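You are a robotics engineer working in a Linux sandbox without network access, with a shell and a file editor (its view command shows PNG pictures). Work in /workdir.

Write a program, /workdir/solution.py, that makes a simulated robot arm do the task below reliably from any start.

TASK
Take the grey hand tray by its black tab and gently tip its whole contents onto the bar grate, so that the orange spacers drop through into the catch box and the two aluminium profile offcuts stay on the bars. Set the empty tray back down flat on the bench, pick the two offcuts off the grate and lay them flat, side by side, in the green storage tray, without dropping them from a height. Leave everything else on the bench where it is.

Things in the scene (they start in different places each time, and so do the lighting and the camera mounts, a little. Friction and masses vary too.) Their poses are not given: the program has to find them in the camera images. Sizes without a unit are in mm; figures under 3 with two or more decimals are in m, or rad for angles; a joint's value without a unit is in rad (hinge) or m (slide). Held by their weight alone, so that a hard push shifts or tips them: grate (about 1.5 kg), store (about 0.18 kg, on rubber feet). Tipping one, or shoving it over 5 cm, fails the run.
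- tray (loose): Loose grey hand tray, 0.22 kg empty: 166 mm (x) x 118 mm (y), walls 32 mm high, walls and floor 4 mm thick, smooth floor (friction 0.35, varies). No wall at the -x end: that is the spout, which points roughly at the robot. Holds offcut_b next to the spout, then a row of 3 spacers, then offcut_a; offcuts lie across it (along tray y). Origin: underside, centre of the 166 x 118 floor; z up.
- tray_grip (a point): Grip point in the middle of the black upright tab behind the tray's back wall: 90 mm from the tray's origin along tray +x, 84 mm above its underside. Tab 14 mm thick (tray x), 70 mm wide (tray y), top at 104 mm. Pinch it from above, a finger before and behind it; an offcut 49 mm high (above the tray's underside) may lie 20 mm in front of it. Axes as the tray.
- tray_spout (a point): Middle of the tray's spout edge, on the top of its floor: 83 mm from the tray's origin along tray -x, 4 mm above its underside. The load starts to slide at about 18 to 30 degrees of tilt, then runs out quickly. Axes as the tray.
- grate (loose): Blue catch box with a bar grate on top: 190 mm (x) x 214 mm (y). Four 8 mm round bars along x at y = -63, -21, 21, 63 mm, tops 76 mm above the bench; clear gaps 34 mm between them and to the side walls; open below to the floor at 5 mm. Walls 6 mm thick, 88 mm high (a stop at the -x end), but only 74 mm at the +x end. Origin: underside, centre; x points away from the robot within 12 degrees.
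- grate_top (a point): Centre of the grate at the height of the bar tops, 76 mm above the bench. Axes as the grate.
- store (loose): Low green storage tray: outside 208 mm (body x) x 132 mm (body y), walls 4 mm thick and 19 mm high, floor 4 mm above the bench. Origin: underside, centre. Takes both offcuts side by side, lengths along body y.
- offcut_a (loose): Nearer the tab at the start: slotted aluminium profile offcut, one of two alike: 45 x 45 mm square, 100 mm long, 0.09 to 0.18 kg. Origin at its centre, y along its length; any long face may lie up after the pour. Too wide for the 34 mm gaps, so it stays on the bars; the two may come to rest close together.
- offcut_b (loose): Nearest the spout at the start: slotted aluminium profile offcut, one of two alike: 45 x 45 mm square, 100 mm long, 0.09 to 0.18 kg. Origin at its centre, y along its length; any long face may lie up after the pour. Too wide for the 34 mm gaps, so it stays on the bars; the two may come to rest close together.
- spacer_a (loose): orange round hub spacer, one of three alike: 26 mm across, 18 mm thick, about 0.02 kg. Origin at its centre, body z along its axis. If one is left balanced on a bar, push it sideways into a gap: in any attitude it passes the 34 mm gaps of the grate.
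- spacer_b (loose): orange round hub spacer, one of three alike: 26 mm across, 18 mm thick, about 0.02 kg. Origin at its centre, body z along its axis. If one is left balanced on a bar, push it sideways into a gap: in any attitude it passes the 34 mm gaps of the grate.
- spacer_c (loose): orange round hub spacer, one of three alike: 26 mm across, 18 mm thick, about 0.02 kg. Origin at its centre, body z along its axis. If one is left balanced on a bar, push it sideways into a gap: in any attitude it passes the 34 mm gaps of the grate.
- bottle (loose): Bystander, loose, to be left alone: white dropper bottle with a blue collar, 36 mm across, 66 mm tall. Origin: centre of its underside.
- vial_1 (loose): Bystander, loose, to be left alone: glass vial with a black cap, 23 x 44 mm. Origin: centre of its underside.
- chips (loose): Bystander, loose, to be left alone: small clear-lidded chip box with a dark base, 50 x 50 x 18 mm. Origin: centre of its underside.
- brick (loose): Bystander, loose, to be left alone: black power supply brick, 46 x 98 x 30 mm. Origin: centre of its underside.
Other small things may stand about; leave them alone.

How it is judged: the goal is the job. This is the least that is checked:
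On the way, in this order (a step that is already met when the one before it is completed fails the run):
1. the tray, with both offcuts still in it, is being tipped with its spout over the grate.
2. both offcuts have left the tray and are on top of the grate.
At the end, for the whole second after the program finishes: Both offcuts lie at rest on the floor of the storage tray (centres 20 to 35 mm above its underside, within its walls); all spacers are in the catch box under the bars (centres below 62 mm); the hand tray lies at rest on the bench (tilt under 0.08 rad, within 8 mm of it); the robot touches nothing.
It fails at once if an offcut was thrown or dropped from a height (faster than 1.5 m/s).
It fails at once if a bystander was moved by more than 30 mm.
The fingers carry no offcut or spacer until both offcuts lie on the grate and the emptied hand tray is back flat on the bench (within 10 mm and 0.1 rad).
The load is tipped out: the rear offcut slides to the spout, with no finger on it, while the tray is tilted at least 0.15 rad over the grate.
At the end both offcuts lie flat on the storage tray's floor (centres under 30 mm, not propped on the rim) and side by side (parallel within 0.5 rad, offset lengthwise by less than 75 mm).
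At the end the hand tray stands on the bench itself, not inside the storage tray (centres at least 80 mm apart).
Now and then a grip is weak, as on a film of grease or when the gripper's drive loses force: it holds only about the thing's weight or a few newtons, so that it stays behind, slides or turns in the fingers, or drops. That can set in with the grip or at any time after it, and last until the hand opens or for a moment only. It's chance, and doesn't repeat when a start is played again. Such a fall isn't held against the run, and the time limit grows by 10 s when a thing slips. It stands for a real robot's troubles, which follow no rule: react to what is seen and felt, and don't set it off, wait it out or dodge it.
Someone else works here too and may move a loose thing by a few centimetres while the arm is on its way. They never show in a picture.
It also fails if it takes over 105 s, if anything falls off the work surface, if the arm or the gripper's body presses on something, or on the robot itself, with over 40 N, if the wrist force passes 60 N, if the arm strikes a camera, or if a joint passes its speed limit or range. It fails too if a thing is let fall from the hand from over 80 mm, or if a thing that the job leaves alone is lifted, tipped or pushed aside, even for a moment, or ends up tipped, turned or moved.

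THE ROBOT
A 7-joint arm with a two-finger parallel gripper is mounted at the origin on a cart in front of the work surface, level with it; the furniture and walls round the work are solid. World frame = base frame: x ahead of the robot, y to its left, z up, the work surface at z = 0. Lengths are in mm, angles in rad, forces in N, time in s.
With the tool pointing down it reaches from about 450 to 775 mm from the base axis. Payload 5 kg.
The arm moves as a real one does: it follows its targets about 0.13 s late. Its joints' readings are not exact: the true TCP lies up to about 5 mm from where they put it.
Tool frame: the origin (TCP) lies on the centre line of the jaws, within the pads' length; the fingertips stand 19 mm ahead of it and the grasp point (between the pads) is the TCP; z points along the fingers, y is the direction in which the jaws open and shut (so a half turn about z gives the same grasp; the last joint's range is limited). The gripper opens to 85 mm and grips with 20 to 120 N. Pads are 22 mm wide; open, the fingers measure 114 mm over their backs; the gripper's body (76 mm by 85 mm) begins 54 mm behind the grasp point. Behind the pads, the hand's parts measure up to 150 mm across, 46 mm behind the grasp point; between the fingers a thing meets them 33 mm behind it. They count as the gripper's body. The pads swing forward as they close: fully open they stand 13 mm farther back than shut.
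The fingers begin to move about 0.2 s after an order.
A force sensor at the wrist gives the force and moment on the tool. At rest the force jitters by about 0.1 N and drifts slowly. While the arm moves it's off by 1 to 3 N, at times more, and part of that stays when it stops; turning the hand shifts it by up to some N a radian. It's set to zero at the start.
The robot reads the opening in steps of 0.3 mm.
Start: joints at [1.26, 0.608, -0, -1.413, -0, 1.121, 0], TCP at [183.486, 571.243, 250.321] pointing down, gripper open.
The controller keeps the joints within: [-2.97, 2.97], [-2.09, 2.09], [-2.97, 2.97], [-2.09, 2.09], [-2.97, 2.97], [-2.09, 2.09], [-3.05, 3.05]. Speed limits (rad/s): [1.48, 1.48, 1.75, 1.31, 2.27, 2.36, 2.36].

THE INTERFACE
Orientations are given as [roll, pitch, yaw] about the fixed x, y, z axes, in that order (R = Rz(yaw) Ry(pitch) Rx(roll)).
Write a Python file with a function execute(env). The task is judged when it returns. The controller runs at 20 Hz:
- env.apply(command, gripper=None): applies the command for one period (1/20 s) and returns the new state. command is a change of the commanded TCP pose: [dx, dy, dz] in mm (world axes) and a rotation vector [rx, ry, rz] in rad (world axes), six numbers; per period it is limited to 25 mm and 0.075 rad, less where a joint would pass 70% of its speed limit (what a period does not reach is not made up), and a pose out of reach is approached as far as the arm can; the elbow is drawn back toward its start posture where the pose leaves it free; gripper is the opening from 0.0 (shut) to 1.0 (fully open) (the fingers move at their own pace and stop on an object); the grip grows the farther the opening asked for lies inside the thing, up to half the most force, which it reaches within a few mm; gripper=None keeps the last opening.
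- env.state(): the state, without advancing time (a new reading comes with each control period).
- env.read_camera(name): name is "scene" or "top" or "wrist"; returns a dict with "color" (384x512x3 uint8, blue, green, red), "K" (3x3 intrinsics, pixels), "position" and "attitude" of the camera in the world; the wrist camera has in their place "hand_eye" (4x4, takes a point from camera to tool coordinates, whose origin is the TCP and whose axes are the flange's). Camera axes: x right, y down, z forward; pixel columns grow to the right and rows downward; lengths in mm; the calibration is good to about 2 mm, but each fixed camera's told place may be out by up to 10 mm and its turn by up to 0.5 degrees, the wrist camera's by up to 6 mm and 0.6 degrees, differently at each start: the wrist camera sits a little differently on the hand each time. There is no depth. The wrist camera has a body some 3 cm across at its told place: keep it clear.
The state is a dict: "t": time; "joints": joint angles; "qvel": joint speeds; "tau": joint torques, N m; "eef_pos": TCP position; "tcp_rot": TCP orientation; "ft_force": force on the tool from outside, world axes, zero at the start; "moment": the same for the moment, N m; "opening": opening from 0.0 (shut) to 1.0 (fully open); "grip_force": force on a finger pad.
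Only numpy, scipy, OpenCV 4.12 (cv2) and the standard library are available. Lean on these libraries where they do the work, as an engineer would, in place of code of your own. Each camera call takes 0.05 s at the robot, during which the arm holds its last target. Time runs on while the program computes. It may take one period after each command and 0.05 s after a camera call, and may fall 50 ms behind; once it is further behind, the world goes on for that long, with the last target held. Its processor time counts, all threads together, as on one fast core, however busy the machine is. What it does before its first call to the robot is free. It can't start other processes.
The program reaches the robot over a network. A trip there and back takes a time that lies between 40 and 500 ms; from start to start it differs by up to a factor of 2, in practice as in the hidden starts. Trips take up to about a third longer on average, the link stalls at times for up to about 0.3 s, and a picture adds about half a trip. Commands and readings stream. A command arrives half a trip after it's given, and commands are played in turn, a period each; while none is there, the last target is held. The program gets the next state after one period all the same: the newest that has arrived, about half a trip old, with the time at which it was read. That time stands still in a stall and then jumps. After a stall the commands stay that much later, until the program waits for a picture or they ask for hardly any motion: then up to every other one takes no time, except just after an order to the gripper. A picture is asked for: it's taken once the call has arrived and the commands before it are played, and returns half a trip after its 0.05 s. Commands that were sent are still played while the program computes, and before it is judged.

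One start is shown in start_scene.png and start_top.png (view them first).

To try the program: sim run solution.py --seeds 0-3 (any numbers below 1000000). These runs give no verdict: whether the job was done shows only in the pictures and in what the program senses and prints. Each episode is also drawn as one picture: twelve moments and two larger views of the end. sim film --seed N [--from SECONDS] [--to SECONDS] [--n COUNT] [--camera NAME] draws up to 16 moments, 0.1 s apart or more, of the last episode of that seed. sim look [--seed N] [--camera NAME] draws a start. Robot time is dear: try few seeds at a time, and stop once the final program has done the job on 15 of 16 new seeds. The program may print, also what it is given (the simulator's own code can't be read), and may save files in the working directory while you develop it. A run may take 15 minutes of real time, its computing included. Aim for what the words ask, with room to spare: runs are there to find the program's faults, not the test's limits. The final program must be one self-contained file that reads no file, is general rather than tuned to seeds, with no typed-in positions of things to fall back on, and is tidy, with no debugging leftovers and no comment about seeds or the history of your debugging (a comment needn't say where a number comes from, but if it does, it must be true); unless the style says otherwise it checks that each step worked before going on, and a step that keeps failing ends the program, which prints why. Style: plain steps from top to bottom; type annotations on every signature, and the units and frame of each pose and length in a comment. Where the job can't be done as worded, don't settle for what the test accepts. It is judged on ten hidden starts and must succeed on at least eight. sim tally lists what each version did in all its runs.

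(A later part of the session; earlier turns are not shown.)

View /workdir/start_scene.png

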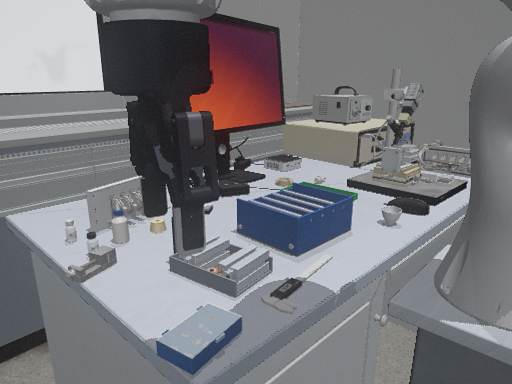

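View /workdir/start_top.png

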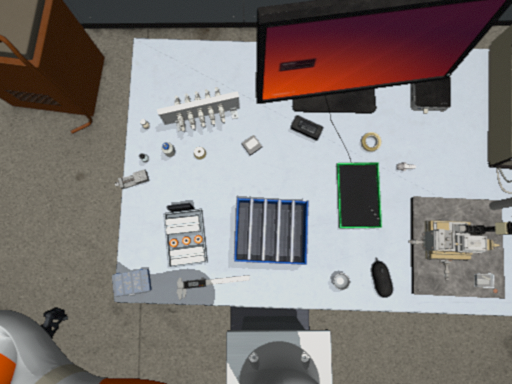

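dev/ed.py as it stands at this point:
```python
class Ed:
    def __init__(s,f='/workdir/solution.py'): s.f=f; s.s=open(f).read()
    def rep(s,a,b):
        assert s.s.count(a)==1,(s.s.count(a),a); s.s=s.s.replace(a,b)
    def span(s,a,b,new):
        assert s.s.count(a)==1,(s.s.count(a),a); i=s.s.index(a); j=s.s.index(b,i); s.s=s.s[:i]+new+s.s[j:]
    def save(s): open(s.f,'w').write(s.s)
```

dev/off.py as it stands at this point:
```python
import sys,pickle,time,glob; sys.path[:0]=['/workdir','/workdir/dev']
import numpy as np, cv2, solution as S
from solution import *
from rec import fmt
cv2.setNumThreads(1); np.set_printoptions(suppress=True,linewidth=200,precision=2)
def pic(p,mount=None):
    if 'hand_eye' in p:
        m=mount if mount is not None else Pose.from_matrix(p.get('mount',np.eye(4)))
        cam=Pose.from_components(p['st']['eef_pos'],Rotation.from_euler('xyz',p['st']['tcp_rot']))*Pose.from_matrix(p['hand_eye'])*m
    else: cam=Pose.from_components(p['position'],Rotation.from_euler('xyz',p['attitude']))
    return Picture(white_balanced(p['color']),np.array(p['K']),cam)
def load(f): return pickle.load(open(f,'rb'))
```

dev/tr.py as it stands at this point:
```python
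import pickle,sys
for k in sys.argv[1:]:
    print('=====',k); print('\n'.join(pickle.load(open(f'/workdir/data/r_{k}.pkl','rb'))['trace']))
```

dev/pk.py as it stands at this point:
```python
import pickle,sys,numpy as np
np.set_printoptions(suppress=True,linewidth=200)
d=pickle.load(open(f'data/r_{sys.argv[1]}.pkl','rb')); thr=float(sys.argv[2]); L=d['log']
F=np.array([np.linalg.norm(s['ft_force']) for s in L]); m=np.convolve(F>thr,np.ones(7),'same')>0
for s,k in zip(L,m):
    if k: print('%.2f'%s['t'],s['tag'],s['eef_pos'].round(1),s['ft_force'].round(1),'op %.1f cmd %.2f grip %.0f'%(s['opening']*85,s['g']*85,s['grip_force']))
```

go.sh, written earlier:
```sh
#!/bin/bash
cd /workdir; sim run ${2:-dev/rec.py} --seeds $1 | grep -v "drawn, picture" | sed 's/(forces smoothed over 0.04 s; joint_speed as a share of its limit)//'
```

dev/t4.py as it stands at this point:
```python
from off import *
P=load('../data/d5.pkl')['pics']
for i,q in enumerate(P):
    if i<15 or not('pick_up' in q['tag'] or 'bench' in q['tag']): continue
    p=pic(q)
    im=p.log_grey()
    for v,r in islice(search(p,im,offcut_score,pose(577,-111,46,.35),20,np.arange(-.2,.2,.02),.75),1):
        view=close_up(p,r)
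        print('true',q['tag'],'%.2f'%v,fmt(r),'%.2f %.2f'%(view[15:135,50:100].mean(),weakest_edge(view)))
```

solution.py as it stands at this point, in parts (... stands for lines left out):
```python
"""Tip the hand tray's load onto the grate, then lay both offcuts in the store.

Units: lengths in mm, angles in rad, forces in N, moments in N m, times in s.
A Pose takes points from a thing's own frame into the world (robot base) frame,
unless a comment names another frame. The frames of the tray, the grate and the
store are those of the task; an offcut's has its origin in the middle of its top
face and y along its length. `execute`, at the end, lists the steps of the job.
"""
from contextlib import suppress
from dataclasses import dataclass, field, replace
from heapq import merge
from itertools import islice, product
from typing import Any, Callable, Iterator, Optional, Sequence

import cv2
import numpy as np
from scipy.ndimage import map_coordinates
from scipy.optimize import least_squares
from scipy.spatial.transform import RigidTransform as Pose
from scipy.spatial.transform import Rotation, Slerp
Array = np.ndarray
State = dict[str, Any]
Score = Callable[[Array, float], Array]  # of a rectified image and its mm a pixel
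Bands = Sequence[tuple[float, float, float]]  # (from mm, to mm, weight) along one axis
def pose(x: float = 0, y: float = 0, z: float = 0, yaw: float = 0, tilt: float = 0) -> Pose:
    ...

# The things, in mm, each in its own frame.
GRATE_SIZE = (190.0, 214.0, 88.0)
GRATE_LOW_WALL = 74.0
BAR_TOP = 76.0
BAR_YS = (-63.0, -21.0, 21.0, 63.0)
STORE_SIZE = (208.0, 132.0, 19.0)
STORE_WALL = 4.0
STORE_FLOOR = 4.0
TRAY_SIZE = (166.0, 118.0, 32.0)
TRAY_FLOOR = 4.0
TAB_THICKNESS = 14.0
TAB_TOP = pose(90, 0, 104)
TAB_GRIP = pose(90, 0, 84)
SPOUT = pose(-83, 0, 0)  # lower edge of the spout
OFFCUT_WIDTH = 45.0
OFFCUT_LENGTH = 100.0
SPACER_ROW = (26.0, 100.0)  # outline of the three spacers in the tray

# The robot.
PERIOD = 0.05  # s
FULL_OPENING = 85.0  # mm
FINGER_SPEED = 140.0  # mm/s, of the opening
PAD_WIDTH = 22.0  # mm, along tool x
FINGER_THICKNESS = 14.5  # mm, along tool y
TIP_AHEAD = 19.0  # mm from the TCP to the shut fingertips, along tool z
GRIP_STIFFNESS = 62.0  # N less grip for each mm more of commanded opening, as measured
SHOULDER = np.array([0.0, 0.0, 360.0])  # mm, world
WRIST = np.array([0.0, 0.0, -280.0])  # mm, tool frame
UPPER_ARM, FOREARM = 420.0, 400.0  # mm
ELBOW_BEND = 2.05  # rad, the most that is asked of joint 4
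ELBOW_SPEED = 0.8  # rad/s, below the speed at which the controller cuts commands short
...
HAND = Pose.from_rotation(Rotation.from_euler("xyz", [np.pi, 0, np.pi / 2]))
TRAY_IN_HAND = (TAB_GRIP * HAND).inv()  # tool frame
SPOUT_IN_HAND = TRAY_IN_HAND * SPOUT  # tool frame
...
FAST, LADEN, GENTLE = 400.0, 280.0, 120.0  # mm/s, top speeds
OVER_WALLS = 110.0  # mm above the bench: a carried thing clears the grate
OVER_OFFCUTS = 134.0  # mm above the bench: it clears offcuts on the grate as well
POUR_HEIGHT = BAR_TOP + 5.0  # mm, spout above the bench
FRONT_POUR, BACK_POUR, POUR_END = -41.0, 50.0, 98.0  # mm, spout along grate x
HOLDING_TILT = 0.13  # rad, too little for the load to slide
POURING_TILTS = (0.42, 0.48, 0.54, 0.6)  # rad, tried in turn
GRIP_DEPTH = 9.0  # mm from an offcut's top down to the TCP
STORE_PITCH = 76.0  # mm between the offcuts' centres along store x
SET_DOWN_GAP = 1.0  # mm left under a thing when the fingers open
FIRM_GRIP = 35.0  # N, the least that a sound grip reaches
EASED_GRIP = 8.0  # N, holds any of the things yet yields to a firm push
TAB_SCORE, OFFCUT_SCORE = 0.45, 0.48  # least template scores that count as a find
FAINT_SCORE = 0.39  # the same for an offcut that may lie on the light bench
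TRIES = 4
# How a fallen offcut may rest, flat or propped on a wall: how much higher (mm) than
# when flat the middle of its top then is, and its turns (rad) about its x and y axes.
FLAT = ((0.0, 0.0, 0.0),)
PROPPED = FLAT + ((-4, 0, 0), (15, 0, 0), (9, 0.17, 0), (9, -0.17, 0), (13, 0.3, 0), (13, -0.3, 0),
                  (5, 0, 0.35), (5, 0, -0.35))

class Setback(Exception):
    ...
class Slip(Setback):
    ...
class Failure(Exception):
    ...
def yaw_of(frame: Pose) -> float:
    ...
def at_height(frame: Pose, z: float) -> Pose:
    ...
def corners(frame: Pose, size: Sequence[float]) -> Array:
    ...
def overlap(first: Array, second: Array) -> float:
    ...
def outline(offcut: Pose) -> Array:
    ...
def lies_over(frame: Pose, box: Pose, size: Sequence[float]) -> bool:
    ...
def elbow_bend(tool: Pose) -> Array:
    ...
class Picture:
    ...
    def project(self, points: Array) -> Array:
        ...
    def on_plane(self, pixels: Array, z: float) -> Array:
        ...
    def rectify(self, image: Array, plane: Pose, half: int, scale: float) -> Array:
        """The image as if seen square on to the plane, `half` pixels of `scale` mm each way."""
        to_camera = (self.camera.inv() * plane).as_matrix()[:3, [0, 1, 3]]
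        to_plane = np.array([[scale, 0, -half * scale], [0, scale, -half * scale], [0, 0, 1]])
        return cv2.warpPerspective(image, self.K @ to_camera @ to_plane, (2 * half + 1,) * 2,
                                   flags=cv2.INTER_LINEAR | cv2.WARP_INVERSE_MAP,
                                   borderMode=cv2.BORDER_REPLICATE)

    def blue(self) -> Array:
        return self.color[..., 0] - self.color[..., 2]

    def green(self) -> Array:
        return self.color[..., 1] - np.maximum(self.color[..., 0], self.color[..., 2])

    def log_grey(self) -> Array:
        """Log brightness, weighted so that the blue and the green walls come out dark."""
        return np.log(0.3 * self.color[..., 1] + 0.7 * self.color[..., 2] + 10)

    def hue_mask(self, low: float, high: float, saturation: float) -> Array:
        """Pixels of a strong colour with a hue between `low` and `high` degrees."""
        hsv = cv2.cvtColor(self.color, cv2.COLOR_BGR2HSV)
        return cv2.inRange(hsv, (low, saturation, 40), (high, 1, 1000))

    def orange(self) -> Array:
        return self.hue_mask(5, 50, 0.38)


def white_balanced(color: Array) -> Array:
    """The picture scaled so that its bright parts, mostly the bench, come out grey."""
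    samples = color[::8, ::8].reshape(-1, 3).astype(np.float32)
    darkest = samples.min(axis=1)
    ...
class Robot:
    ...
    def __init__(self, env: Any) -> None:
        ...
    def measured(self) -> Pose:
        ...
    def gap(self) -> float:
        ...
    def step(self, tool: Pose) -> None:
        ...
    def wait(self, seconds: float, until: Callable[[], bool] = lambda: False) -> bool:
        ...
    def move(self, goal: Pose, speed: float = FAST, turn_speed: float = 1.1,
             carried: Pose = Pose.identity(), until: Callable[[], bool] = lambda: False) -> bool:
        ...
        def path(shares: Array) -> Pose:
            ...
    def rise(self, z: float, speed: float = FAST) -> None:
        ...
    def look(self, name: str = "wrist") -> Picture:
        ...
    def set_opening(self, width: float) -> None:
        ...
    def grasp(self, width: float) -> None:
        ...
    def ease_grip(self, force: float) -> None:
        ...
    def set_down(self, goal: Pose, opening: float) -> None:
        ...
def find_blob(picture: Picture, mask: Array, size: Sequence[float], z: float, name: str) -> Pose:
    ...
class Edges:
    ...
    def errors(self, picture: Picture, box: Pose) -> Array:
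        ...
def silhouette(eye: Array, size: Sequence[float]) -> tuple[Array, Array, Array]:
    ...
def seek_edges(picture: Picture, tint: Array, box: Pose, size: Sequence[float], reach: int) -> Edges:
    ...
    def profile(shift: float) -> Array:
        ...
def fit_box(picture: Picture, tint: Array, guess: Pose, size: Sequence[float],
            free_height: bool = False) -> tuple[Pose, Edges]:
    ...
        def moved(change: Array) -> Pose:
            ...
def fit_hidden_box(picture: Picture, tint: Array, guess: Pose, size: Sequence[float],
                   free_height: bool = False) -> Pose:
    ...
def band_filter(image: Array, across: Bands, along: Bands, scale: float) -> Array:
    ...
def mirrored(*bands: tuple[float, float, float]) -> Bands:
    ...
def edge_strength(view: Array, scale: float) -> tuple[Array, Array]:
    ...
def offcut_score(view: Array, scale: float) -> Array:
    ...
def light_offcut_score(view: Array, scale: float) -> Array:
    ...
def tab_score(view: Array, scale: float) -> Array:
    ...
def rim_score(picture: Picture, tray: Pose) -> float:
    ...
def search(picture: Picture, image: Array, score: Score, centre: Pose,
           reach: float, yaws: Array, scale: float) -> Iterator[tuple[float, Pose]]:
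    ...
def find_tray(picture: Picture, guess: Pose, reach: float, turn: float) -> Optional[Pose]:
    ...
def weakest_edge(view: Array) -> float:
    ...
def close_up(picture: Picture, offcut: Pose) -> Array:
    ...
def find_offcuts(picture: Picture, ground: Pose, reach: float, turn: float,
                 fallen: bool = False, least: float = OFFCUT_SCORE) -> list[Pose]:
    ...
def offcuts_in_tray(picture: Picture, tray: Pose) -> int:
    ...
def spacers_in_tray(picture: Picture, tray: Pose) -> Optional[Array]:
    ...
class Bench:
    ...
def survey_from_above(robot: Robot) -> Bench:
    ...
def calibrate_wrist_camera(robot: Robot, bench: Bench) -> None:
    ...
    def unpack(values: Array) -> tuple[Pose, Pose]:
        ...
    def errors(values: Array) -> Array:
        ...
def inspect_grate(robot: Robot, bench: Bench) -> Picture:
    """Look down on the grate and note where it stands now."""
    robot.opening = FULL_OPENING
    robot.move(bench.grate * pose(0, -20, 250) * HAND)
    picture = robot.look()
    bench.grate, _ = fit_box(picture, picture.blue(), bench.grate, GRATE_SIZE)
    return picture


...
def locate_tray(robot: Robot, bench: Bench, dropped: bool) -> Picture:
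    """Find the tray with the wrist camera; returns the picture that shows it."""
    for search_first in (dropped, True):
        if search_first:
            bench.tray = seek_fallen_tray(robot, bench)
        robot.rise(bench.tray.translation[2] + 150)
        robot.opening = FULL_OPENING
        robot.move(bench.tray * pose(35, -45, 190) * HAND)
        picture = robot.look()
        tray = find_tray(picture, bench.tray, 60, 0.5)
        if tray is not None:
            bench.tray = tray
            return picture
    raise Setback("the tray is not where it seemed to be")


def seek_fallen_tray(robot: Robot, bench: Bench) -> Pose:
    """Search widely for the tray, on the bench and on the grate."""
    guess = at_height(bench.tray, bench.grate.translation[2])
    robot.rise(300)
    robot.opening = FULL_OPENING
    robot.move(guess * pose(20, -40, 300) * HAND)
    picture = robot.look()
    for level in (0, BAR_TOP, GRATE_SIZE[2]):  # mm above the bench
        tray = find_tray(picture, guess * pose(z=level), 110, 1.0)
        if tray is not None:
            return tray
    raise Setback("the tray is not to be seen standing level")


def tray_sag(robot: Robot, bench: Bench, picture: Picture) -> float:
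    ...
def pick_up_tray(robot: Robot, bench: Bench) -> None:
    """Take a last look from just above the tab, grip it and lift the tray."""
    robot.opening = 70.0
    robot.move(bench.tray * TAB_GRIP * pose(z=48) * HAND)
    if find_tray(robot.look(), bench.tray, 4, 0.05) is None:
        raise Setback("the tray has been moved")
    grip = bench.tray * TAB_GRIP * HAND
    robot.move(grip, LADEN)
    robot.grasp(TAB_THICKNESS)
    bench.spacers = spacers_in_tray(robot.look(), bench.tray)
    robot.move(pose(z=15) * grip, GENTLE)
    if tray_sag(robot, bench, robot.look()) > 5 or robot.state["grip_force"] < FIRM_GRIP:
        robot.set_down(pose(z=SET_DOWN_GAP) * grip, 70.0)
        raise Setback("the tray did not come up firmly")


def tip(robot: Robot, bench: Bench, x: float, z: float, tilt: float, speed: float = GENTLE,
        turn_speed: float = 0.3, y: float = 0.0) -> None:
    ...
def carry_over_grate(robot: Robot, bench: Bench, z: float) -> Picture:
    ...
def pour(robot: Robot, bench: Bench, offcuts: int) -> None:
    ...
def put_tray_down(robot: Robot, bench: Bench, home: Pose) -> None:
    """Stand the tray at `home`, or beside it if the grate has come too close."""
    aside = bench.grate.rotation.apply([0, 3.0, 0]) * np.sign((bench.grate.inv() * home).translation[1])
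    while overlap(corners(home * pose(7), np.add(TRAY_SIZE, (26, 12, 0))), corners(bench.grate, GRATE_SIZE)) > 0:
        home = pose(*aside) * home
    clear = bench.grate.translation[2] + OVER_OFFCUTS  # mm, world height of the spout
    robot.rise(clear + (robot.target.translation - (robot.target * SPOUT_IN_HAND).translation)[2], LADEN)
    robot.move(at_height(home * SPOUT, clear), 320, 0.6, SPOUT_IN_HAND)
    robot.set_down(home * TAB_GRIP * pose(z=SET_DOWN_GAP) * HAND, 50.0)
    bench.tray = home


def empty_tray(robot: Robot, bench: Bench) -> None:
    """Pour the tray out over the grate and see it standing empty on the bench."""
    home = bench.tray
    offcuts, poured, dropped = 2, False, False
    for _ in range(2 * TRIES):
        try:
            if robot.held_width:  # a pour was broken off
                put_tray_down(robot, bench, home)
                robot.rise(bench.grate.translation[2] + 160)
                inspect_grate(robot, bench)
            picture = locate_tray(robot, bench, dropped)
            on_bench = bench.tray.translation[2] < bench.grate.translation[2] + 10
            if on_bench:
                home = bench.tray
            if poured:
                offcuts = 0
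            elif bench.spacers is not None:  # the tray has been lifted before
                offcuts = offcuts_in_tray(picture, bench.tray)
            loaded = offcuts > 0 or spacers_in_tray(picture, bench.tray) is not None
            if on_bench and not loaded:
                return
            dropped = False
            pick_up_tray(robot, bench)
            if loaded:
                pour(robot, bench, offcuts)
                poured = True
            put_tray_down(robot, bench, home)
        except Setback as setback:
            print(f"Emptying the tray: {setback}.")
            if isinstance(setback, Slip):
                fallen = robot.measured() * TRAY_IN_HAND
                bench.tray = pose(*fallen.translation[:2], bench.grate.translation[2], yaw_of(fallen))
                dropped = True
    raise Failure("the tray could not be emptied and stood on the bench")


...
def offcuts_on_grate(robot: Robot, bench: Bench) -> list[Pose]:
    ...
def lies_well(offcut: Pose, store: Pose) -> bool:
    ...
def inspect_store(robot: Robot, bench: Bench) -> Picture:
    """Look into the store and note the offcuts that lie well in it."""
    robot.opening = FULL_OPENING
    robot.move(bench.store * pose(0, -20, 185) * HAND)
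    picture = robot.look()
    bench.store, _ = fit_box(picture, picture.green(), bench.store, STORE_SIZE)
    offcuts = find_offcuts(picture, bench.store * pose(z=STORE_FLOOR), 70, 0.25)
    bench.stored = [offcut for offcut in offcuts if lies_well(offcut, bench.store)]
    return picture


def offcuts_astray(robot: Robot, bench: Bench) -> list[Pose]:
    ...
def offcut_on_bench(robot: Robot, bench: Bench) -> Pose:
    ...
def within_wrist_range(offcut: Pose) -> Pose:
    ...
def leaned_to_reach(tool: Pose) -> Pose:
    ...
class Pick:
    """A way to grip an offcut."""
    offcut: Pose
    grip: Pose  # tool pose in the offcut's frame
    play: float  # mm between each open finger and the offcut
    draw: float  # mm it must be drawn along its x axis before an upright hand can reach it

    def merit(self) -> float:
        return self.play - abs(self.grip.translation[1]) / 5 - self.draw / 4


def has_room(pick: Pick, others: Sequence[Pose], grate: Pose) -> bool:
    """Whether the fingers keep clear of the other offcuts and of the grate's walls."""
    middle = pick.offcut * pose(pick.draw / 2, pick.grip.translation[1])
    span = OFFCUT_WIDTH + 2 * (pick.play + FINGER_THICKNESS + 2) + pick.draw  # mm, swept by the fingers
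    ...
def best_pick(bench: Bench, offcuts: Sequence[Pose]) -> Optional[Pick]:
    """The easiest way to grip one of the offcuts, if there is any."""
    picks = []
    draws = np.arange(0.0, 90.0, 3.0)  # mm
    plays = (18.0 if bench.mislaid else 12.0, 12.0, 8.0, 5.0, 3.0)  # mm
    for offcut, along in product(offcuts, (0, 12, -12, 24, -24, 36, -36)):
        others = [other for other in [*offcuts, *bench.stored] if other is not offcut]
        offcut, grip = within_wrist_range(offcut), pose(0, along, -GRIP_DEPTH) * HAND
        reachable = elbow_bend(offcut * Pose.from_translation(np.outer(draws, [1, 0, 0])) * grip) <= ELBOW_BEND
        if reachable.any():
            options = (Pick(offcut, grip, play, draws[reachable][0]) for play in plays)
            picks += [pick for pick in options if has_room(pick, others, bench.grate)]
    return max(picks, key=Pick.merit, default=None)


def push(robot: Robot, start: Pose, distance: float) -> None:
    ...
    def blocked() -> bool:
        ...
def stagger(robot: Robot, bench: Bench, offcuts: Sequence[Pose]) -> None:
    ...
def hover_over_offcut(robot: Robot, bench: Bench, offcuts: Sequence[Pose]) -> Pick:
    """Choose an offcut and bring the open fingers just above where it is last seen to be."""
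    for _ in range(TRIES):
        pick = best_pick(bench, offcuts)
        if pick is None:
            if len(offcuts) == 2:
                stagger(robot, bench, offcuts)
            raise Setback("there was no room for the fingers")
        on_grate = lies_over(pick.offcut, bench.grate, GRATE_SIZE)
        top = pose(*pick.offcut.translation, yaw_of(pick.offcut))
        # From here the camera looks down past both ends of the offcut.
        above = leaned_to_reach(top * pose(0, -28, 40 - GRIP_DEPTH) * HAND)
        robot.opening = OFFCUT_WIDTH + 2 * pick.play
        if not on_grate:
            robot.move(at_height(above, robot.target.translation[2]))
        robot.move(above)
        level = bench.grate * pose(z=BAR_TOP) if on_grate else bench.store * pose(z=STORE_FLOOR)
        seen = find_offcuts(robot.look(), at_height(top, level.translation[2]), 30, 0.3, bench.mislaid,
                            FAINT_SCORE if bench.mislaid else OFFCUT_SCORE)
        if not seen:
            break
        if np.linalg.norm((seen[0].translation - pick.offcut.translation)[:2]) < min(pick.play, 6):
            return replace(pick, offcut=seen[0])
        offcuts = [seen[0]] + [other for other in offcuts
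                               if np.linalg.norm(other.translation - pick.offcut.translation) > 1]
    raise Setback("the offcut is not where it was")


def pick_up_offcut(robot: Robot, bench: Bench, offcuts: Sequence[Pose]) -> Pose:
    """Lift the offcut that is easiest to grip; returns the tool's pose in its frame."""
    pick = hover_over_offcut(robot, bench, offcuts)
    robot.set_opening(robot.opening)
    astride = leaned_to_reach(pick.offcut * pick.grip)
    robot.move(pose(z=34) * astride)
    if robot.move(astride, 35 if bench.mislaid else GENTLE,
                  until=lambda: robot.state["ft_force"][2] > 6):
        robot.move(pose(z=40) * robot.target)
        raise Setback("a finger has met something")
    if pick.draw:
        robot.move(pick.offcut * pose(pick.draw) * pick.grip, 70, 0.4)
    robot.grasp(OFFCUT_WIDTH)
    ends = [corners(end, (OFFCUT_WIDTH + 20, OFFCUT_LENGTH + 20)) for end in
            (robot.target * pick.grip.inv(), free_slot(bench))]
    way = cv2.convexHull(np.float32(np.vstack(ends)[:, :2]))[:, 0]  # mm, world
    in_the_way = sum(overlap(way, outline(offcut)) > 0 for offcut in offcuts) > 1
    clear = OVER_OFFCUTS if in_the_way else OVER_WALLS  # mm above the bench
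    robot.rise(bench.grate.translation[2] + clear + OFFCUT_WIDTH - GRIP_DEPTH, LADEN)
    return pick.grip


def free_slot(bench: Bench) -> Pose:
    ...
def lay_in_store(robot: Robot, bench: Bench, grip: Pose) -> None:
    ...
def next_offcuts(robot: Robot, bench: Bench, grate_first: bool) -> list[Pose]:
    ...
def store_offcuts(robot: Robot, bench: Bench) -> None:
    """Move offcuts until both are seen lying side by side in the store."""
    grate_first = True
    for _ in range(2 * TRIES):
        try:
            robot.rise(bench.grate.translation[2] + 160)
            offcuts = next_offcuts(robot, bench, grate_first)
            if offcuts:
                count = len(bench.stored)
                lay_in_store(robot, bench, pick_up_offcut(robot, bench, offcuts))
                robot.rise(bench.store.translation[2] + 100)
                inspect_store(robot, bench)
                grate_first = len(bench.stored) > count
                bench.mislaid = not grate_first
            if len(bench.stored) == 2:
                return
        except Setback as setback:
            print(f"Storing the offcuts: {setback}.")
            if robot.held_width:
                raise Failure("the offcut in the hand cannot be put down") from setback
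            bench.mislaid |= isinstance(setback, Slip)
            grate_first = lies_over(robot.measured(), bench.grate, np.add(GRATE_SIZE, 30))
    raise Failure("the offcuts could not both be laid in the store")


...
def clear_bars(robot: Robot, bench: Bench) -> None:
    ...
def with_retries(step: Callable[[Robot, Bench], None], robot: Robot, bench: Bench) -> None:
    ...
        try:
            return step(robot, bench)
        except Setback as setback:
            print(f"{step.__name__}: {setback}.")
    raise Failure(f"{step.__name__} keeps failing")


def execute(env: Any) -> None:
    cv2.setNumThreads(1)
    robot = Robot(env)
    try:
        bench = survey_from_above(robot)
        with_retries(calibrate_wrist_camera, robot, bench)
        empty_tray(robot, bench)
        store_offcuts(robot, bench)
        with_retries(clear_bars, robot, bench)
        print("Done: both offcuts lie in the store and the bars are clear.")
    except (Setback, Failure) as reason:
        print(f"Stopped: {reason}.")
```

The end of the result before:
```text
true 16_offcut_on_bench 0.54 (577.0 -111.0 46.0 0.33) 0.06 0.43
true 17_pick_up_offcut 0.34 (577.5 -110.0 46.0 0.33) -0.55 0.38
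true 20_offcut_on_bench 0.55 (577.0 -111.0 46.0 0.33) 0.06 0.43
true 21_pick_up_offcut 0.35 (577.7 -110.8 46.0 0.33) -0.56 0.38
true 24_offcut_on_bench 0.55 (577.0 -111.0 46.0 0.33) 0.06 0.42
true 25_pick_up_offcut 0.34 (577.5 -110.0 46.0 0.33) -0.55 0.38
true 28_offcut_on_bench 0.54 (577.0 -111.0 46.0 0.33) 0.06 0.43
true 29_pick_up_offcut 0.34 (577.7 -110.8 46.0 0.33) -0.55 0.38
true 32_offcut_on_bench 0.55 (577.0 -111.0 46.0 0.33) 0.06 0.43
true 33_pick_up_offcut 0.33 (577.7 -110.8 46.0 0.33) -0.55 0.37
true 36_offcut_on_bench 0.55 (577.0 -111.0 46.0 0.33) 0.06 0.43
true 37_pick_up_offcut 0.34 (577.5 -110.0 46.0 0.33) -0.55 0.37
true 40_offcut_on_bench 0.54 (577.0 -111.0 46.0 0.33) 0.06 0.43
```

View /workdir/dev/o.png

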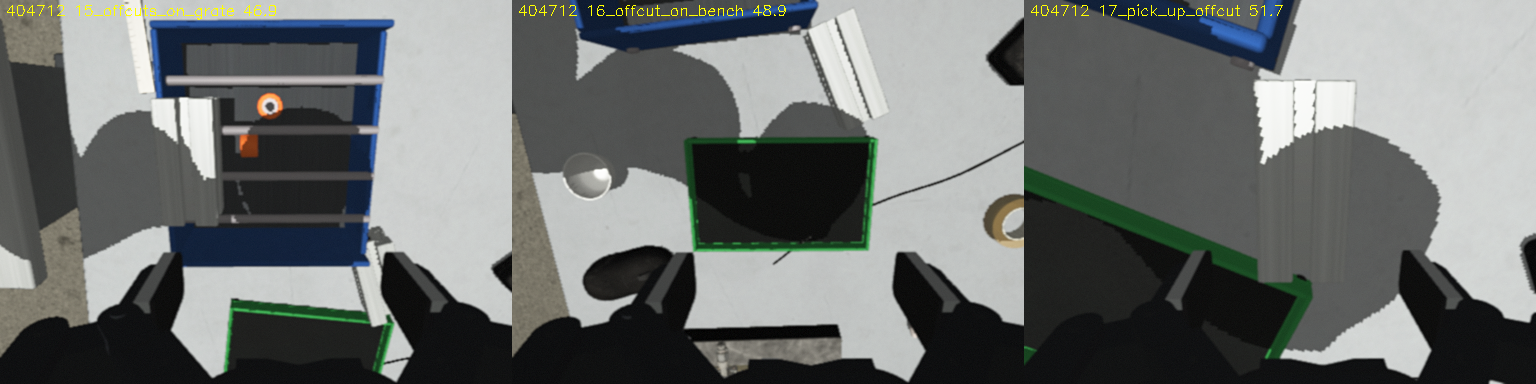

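```bash
cd /workdir/dev && cat > e.py <<'E'
from ed import Ed
e=Ed()
e.rep("FAINT_SCORE = 0.39  # the same for an offcut that may lie on the light bench\n",
"FAINT_SCORE, SHADED_SCORE = 0.42, 0.28  # the same on the light bench, and there in the hand's shadow\n")
e.rep("""        seen = find_offcuts(robot.look(), at_height(top, level.translation[2]), 30, 0.3, bench.mislaid,
                            FAINT_SCORE if bench.mislaid else OFFCUT_SCORE)
""","""        least = OFFCUT_SCORE if on_grate or lies_over(top, bench.store, STORE_SIZE) else SHADED_SCORE
        seen = find_offcuts(robot.look(), at_height(top, level.translation[2]), 30, 0.3, bench.mislaid, least)
""")
assert e.s.count("range(2 * TRIES)")==2
e.s=e.s.replace("range(2 * TRIES)","range(2 + TRIES)")
e.save()
E
python3 e.py; cat > t4.py <<'E'
from off import *
P=load('../data/d5.pkl')['pics']
for i,q in enumerate(P):
    if i>15 and 'pick_up' in q['tag']: print(fmt(find_offcuts(pic(q),pose(577,-111,5,.35),30,.3,True,SHADED_SCORE)))
E
python3 t4.py
```

```text
[(577.8 -110.6 46.0 0.33)]
[(577.8 -110.6 46.0 0.33)]
[(577.8 -110.6 46.0 0.33)]
[(577.8 -110.6 46.0 0.33)]
[(577.8 -110.6 46.0 0.33)]
[(577.8 -110.6 46.0 0.33)]
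```

```bash
cd /workdir; dev/go.sh 3 dev/sc4.py; python3 dev/tr.py 404712 | sed -n '/drill/,$p' | head -70; python3 dev/pk.py 404712 12; ls -t pics | head -1
```

```text
seed 3: ran (87.09 s, 3.57 s of it while the program computed)
  peaks : {'wrist_N': 11.85, 'joint_speed': 0.46}; upsets: ['grate was moved 25 mm at 2.3 s']
  printed:
    Storing the offcuts: drill.
    Done: both offcuts lie in the store and the bars are clear.
    saved 404712 pictures 27 mount [ 1.3 -1.7 -0.5]
1 run
  43.7 lay_in_store !! Slip('drill')
  45.3 fit_box -> [(502.3 -237.3 1.0 -0.08) n=164]
  45.3 find_offcuts -> []
  45.3 inspect_store -> picture
  46.0 find_offcuts -> []
  46.0 offcuts_astray -> []
  47.8 fit_box -> [(444.6 41.1 1.0 0.03) n=160]
  47.9 find_offcuts -> [(378.0 37.6 122.0 0.04)]
  48.1 find_offcuts -> [(377.7 37.3 122.0 0.04)]
  48.1 offcuts_on_grate -> [(377.7 37.3 122.0 0.04)]
  50.4 find_offcuts -> [(577.1 -111.0 46.0 0.33)]
  50.4 offcut_on_bench -> (577.1 -111.0 46.0 0.33)
  50.4 best_pick -> pick (577.1 -111.0 46.0 0.33) along 0 play 18 draw 0
  52.5 find_offcuts -> [(577.9 -110.6 46.0 0.32)]
  56.3 pick_up_offcut -> (0.0 0.0 -9.0 1.57)
  57.8 fit_box -> [(502.2 -236.7 3.6 -0.08) n=139]
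  62.1 lay_in_store -> None
  63.7 fit_box -> [(501.9 -237.1 3.6 -0.08) n=166]
  63.8 find_offcuts -> [(540.9 -239.4 52.6 -0.08)]
  63.8 inspect_store -> picture
  65.4 fit_box -> [(444.5 41.1 1.0 0.03) n=160]
  65.6 find_offcuts -> [(377.9 37.6 122.0 0.04)]
  65.6 offcuts_on_grate -> [(377.9 37.6 122.0 0.04)]
  65.6 best_pick -> pick (377.9 37.6 122.0 0.04) along 0 play 12 draw 48
  66.8 find_offcuts -> [(379.4 36.8 122.0 0.04)]
  70.5 pick_up_offcut -> (0.0 0.0 -9.0 1.57)
  72.6 fit_box -> [(502.5 -237.3 3.5 -0.08) n=139]
  72.7 find_offcuts -> [(541.4 -239.6 52.5 -0.06)]
  76.9 lay_in_store -> None
  78.5 fit_box -> [(502.1 -237.2 3.5 -0.08) n=166]
  78.6 find_offcuts -> [(464.8 -233.0 52.5 -0.09) (541.0 -240.1 52.5 -0.08)]
  78.6 inspect_store -> picture
  80.2 fit_box -> [(444.4 41.1 1.0 0.03) n=189]
  84.4 push -> None
  85.7 fit_box -> [(444.7 40.3 1.0 0.03) n=188]
  85.7 clear_bars -> None
55.36 pick_up_offcut [ 577.9 -110.6   37. ] [-2.4 -0.2  1. ] op 45.2 cmd 0.00 grip 0
55.42 pick_up_offcut [ 577.9 -110.6   37.1] [-0.6 -0.   4.9] op 44.6 cmd 0.00 grip 20
55.48 pick_up_offcut [ 578.  -110.6   37.2] [-1.5 -0.1  7.1] op 44.3 cmd 0.00 grip 40
55.51 pick_up_offcut [ 578.  -110.6   37.2] [-4.3  0.2 17.2] op 44.0 cmd 0.00 grip 54
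55.58 pick_up_offcut [ 578.  -110.6   37.3] [-2.8 -0.1  9.2] op 44.0 cmd 0.00 grip 60
55.62 pick_up_offcut [ 578.  -110.6   37.3] [-2.5  0.2  8.9] op 44.0 cmd 0.00 grip 60
55.67 pick_up_offcut [ 578.  -110.6   37.3] [-0.8 -0.3  2.7] op 44.0 cmd 0.00 grip 60
69.91 pick_up_offcut [427.3  38.7 113. ] [-0.3 -0.1 -0.4] op 44.9 cmd 0.00 grip 0
69.96 pick_up_offcut [427.4  38.7 113. ] [-1.4  0.   7.2] op 44.6 cmd 0.00 grip 17
70.02 pick_up_offcut [427.4  38.7 113.1] [-2.3  0.2 10. ] op 44.3 cmd 0.00 grip 40
70.07 pick_up_offcut [427.4  38.7 113.2] [-2.6  0.1 13.2] op 44.0 cmd 0.00 grip 59
70.12 pick_up_offcut [427.4  38.7 113.2] [-2.5  0.  11.2] op 44.0 cmd 0.00 grip 59
70.17 pick_up_offcut [427.4  38.7 113.2] [-2.5  0.  11.1] op 44.0 cmd 0.00 grip 59
70.21 pick_up_offcut [427.4  38.7 113.2] [-2.4  0.1 11.1] op 44.0 cmd 0.00 grip 59
film_29_3.png
```

View /workdir/pics/film_29_3.png

```bash
cd /workdir; python3 -m pyflakes solution.py 2>&1 | head; awk 'length>110{print FILENAME": "FNR": "length}' solution.py; python3 - <<'E'
import ast,re
src=open('solution.py').read(); t=ast.parse(src)
names=[n.id for n in ast.walk(t) if isinstance(n,ast.Name)]+[n.attr for n in ast.walk(t) if isinstance(n,ast.Attribute)]
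for n in ast.walk(t):
    if isinstance(n,ast.FunctionDef):
        if n.returns is None or any(a.annotation is None and a.arg!='self' for a in n.args.args): print('unannotated',n.name)
        if n.name not in names: print('unused',n.name)
        if not ast.get_docstring(n): print('no doc',n.name)
    if isinstance(n,(ast.Import,ast.ImportFrom)):
        for a in n.names:
            if (a.asname or a.name) not in names: print('unused import',a.name)
for c in set(re.findall(r'\b[A-Z][A-Z_]{3,}\b',src)):
    if names.count(c)==1: print('once',c)
E
```

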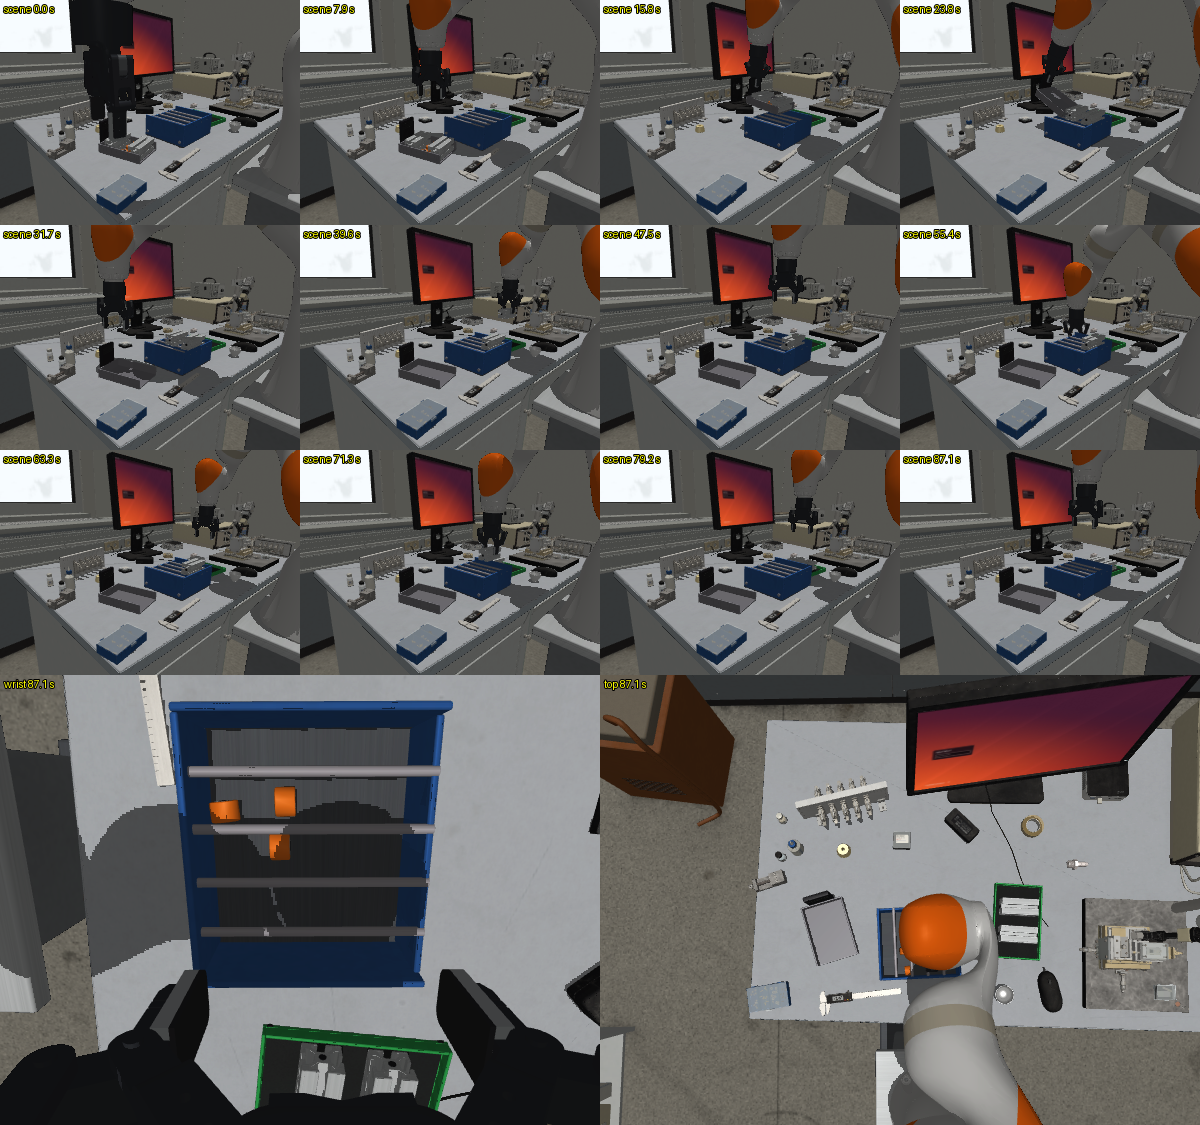

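```text
solution.py: 788: 113
solution.py: 932: 111
unused execute
no doc execute
no doc blue
no doc green
no doc orange
unused __init__
no doc __init__
no doc profile
no doc errors
no doc merit
no doc blocked
no doc path
no doc moved
once STORE_WALL
once FILLED
once RETR_EXTERNAL
once CHAIN_APPROX_SIMPLE
once MORPH_CLOSE
once INTER_LINEAR
once BORDER_REPLICATE
once WARP_INVERSE_MAP
```

```bash
cd /workdir/dev && cat > e.py <<'E'
from ed import Ed
e=Ed()
e.rep("STORE_WALL = 4.0\n","")
e.rep("""    while overlap(corners(home * pose(7), np.add(TRAY_SIZE, (26, 12, 0))), corners(bench.grate, GRATE_SIZE)) > 0:
""","""    room = np.add(TRAY_SIZE, (26, 12, 0))  # mm, tray frame: with the tab and a margin
    while overlap(corners(home * pose(7), room), corners(bench.grate, GRATE_SIZE)) > 0:
""")
e.rep("""    aside = bench.grate.rotation.apply([0, 3.0, 0]) * np.sign((bench.grate.inv() * home).translation[1])
""","""    side = np.sign((bench.grate.inv() * home).translation[1])
    aside = bench.grate.rotation.apply([0, 3.0 * side, 0])  # mm, world
""")
e.rep("""        reachable = elbow_bend(offcut * Pose.from_translation(np.outer(draws, [1, 0, 0])) * grip) <= ELBOW_BEND
""","""        drawn = offcut * Pose.from_translation(np.outer(draws, [1, 0, 0]))
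        reachable = elbow_bend(drawn * grip) <= ELBOW_BEND
""")
e.rep("""def execute(env: Any) -> None:
""",'''def execute(env: Any) -> None:
    """Do the job step by step; print why if it has to stop."""
''')
e.rep('''    def blue(self) -> Array:
''','''    def blue(self) -> Array:
        """The grate's tint."""
''')
e.rep('''    def green(self) -> Array:
''','''    def green(self) -> Array:
        """The store's tint."""
''')
e.rep('''    def orange(self) -> Array:
''','''    def orange(self) -> Array:
        """Pixels of the spacers' colour."""
''')
e.rep('''    def merit(self) -> float:
''','''    def merit(self) -> float:
        """Higher for more play, a grip nearer the middle and less drawing."""
''')
e.rep("TAB_TOP = pose(90, 0, 104)\nTAB_GRIP = pose(90, 0, 84)\nSPOUT = pose(-83, 0, 0)  # lower edge of the spout\n",
"TAB_TOP = pose(90, 0, 104)  # tray frame\nTAB_GRIP = pose(90, 0, 84)  # tray frame\nSPOUT = pose(-83, 0, 0)  # tray frame: lower edge of the spout\n")
e.rep("        robot.move(bench.tray * pose(35, -45, 190) * HAND)\n","        robot.move(bench.tray * pose(35, -45, 190) * HAND)  # mm, tray frame\n")
e.rep("    robot.move(guess * pose(20, -40, 300) * HAND)\n","    robot.move(guess * pose(20, -40, 300) * HAND)  # mm, tray frame\n")
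e.rep("    robot.move(bench.grate * pose(0, -20, 250) * HAND)\n","    robot.move(bench.grate * pose(0, -20, 250) * HAND)  # mm, grate frame\n")
e.rep("    robot.move(bench.store * pose(0, -20, 185) * HAND)\n","    robot.move(bench.store * pose(0, -20, 185) * HAND)  # mm, store frame\n")
e.rep("    robot.move(bench.tray * TAB_GRIP * pose(z=48) * HAND)\n","    robot.move(bench.tray * TAB_GRIP * pose(z=48) * HAND)  # mm, tray frame\n")
e.rep("    robot.move(pose(z=15) * grip, GENTLE)\n","    robot.move(pose(z=15) * grip, GENTLE)  # mm, world: a trial lift\n")
e.rep("    robot.move(pose(z=34) * astride)\n","    robot.move(pose(z=34) * astride)  # mm, world\n")
e.rep("""store are those of the task; an offcut's has its origin in the middle of its top
face and y along its length. `execute`, at the end, lists the steps of the job.
""","""store are those of the task; an offcut's has its origin in the middle of its top
face and y along its length. In `thing * pose(...)` the offset is in the thing's
frame, in `pose(...) * thing` it is in the world frame.
`execute`, at the end, lists the steps of the job.
""")
e.save()
E
python3 e.py; cd ..; python3 -m pyflakes solution.py; awk 'length>110{print FNR": "length}' solution.py; sed -n '/^def carry_over_grate/,/step 3/p' solution.py; sim run solution.py --seeds 100-103
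```

```text
def carry_over_grate(robot: Robot, bench: Bench, z: float) -> Picture:
    """Bring the spout over the grate at height z (mm, grate frame) and see where that stands now.

    Only a strip of it shows past the tray, so the tray is swung aside if need be.
    """
    robot.rise(bench.grate.translation[2] + z + TAB_GRIP.translation[2], LADEN)
    for y in (0, 30, -30):  # mm, grate frame
        tip(robot, bench, FRONT_POUR, z, 0.1, LADEN, y=y)
        picture = robot.look()
        with suppress(Setback):
            bench.grate = fit_hidden_box(picture, picture.blue(), bench.grate, GRATE_SIZE)
            return picture
    raise Setback("the grate is not where it was")


def pour(robot: Robot, bench: Bench, offcuts: int) -> None:
    """Tip the load out in two goes, so that a finger fits between the offcuts afterwards."""
    clear = OVER_WALLS if offcuts == 2 else OVER_OFFCUTS  # mm above the bench
    sag = tray_sag(robot, bench, carry_over_grate(robot, bench, clear))
    if sag > 16:
        raise Setback("the tray has slid in the fingers")
    height, tilt = POUR_HEIGHT + sag, POURING_TILTS[0]  # mm above the bench, rad
    if offcuts == 2:
        # The front offcut slides to the stop and holds back the rest of the load.
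        # The spout draws back as it dips, so as not to wedge the load against the stop.
        tip(robot, bench, FRONT_POUR, height, HOLDING_TILT, 70)
        for tilt in POURING_TILTS:
            x = FRONT_POUR + 18 * (tilt - HOLDING_TILT)  # mm, grate frame
            tip(robot, bench, x, height, tilt, turn_speed=0.24)
            robot.wait(0.2)
            spacers = spacers_in_tray(robot.look(), robot.target * TRAY_IN_HAND)
            if spacers is None or spacers[0] < -45:
                break
        else:
            raise Failure("the load does not slide")
        tip(robot, bench, x, height, HOLDING_TILT, turn_speed=0.5)
    else:
        tip(robot, bench, BACK_POUR, clear, HOLDING_TILT)
    # The spacers drop through and the rear offcut is laid on the bars as the tray draws back.
    tip(robot, bench, BACK_POUR, height, HOLDING_TILT)
    tip(robot, bench, BACK_POUR, height, tilt + 0.02, turn_speed=0.24)
    robot.wait(0.2)
    tip(robot, bench, POUR_END, height, POURING_TILTS[-1], 60)
    robot.wait(0.2)
    tip(robot, bench, POUR_END, OVER_OFFCUTS + sag, POURING_TILTS[-1] - 0.1, LADEN, 0.5)


def put_tray_down(robot: Robot, bench: Bench, home: Pose) -> None:
    """Stand the tray at `home`, or beside it if the grate has come too close."""
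    side = np.sign((bench.grate.inv() * home).translation[1])
    aside = bench.grate.rotation.apply([0, 3.0 * side, 0])  # mm, world
    room = np.add(TRAY_SIZE, (26, 12, 0))  # mm, tray frame: with the tab and a margin
    while overlap(corners(home * pose(7), room), corners(bench.grate, GRATE_SIZE)) > 0:
        home = pose(*aside) * home
    clear = bench.grate.translation[2] + OVER_OFFCUTS  # mm, world height of the spout
    robot.rise(clear + (robot.target.translation - (robot.target * SPOUT_IN_HAND).translation)[2], LADEN)
    robot.move(at_height(home * SPOUT, clear), 320, 0.6, SPOUT_IN_HAND)
    robot.set_down(home * TAB_GRIP * pose(z=SET_DOWN_GAP) * HAND, 50.0)
    bench.tray = home


def empty_tray(robot: Robot, bench: Bench) -> None:
    """Pour the tray out over the grate and see it standing empty on the bench."""
    home = bench.tray
    offcuts, poured, dropped = 2, False, False
    for _ in range(2 + TRIES):
        try:
            if robot.held_width:  # a pour was broken off
                put_tray_down(robot, bench, home)
                robot.rise(bench.grate.translation[2] + 160)
                inspect_grate(robot, bench)
            picture = locate_tray(robot, bench, dropped)
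            on_bench = bench.tray.translation[2] < bench.grate.translation[2] + 10
            if on_bench:
                home = bench.tray
            if poured:
                offcuts = 0
            elif bench.spacers is not None:  # the tray has been lifted before
                offcuts = offcuts_in_tray(picture, bench.tray)
            loaded = offcuts > 0 or spacers_in_tray(picture, bench.tray) is not None
            if on_bench and not loaded:
                return
            dropped = False
            pick_up_tray(robot, bench)
            if loaded:
                pour(robot, bench, offcuts)
                poured = True
            put_tray_down(robot, bench, home)
        except Setback as setback:
            print(f"Emptying the tray: {setback}.")
            if isinstance(setback, Slip):
                fallen = robot.measured() * TRAY_IN_HAND
                bench.tray = pose(*fallen.translation[:2], bench.grate.translation[2], yaw_of(fallen))
                dropped = True
    raise Failure("the tray could not be emptied and stood on the bench")


# ------------------------------------------------------------------ step 3: store the offcuts
seed 100: ran (62.63 s, 1.35 s of it while the program computed)
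  peaks (forces smoothed over 0.04 s; joint_speed as a share of its limit): {'wrist_N': 11.24, 'joint_speed': 0.44}
  printed:
    Done: both offcuts lie in the store and the bars are clear.
seed 101: ran (60.4 s, 1.32 s of it while the program computed)
  peaks (forces smoothed over 0.04 s; joint_speed as a share of its limit): {'wrist_N': 12.47, 'joint_speed': 0.44}
  printed:
    Done: both offcuts lie in the store and the bars are clear.
seed 102: stopped at 60.42 s: the force at the wrist passed 60 N (60.42 s, 1.18 s of it while the program computed)
  peaks (forces smoothed over 0.04 s; joint_speed as a share of its limit): {'wrist_N': 60.13, 'joint_speed': 0.46}; upsets: ['grate was moved 26 mm at 4.2 s']
  printed:
    calibrate_wrist_camera: the three views of the grate disagree.
    Storing the offcuts: the thing slipped out of the fingers.
seed 103: ran (63.91 s, 1.6 s of it while the program computed)
  peaks (forces smoothed over 0.04 s; joint_speed as a share of its limit): {'wrist_N': 10.31, 'joint_speed': 0.46}; upsets: ['grate was moved 18 mm at 2.9 s']
  printed:
    Done: both offcuts lie in the store and the bars are clear.
seed 100 drawn, picture: /workdir/pics/film_33_100.png
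seed 101 drawn, picture: /workdir/pics/film_33_101.png
seed 102 drawn, picture: /workdir/pics/film_33_102.png
seed 103 drawn, picture: /workdir/pics/film_33_103.png
4 run
```

View /workdir/pics/film_33_102.png

```bash
cd /workdir; sim film --seed 102 --from 42 --to 60.4 --n 16 --camera wrist
```

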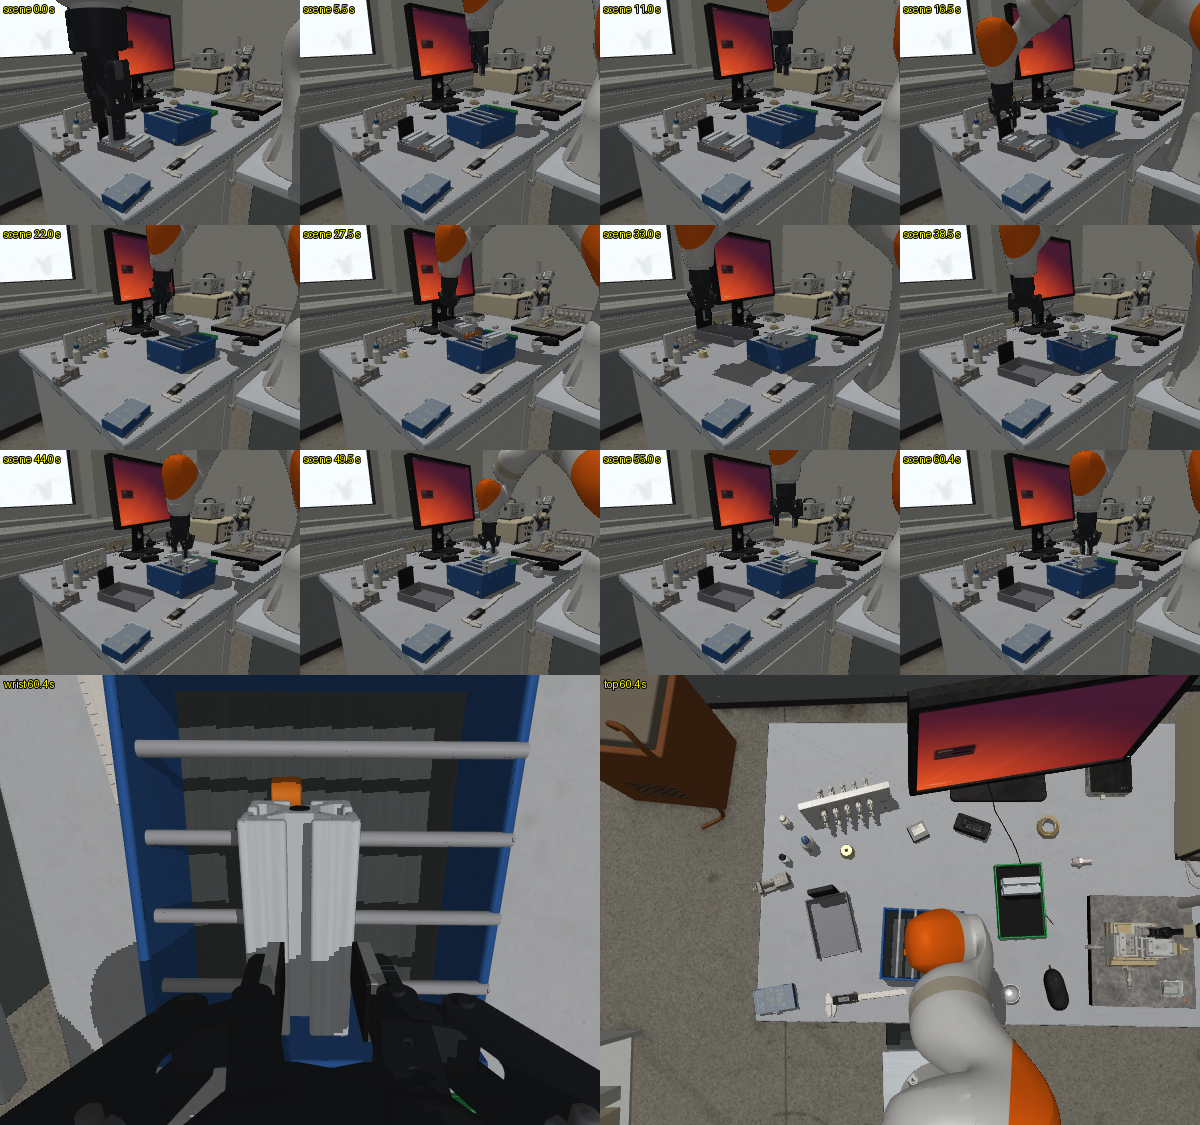

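```text
picture: /workdir/pics/part_4_102.png
```

View /workdir/pics/part_4_102.png

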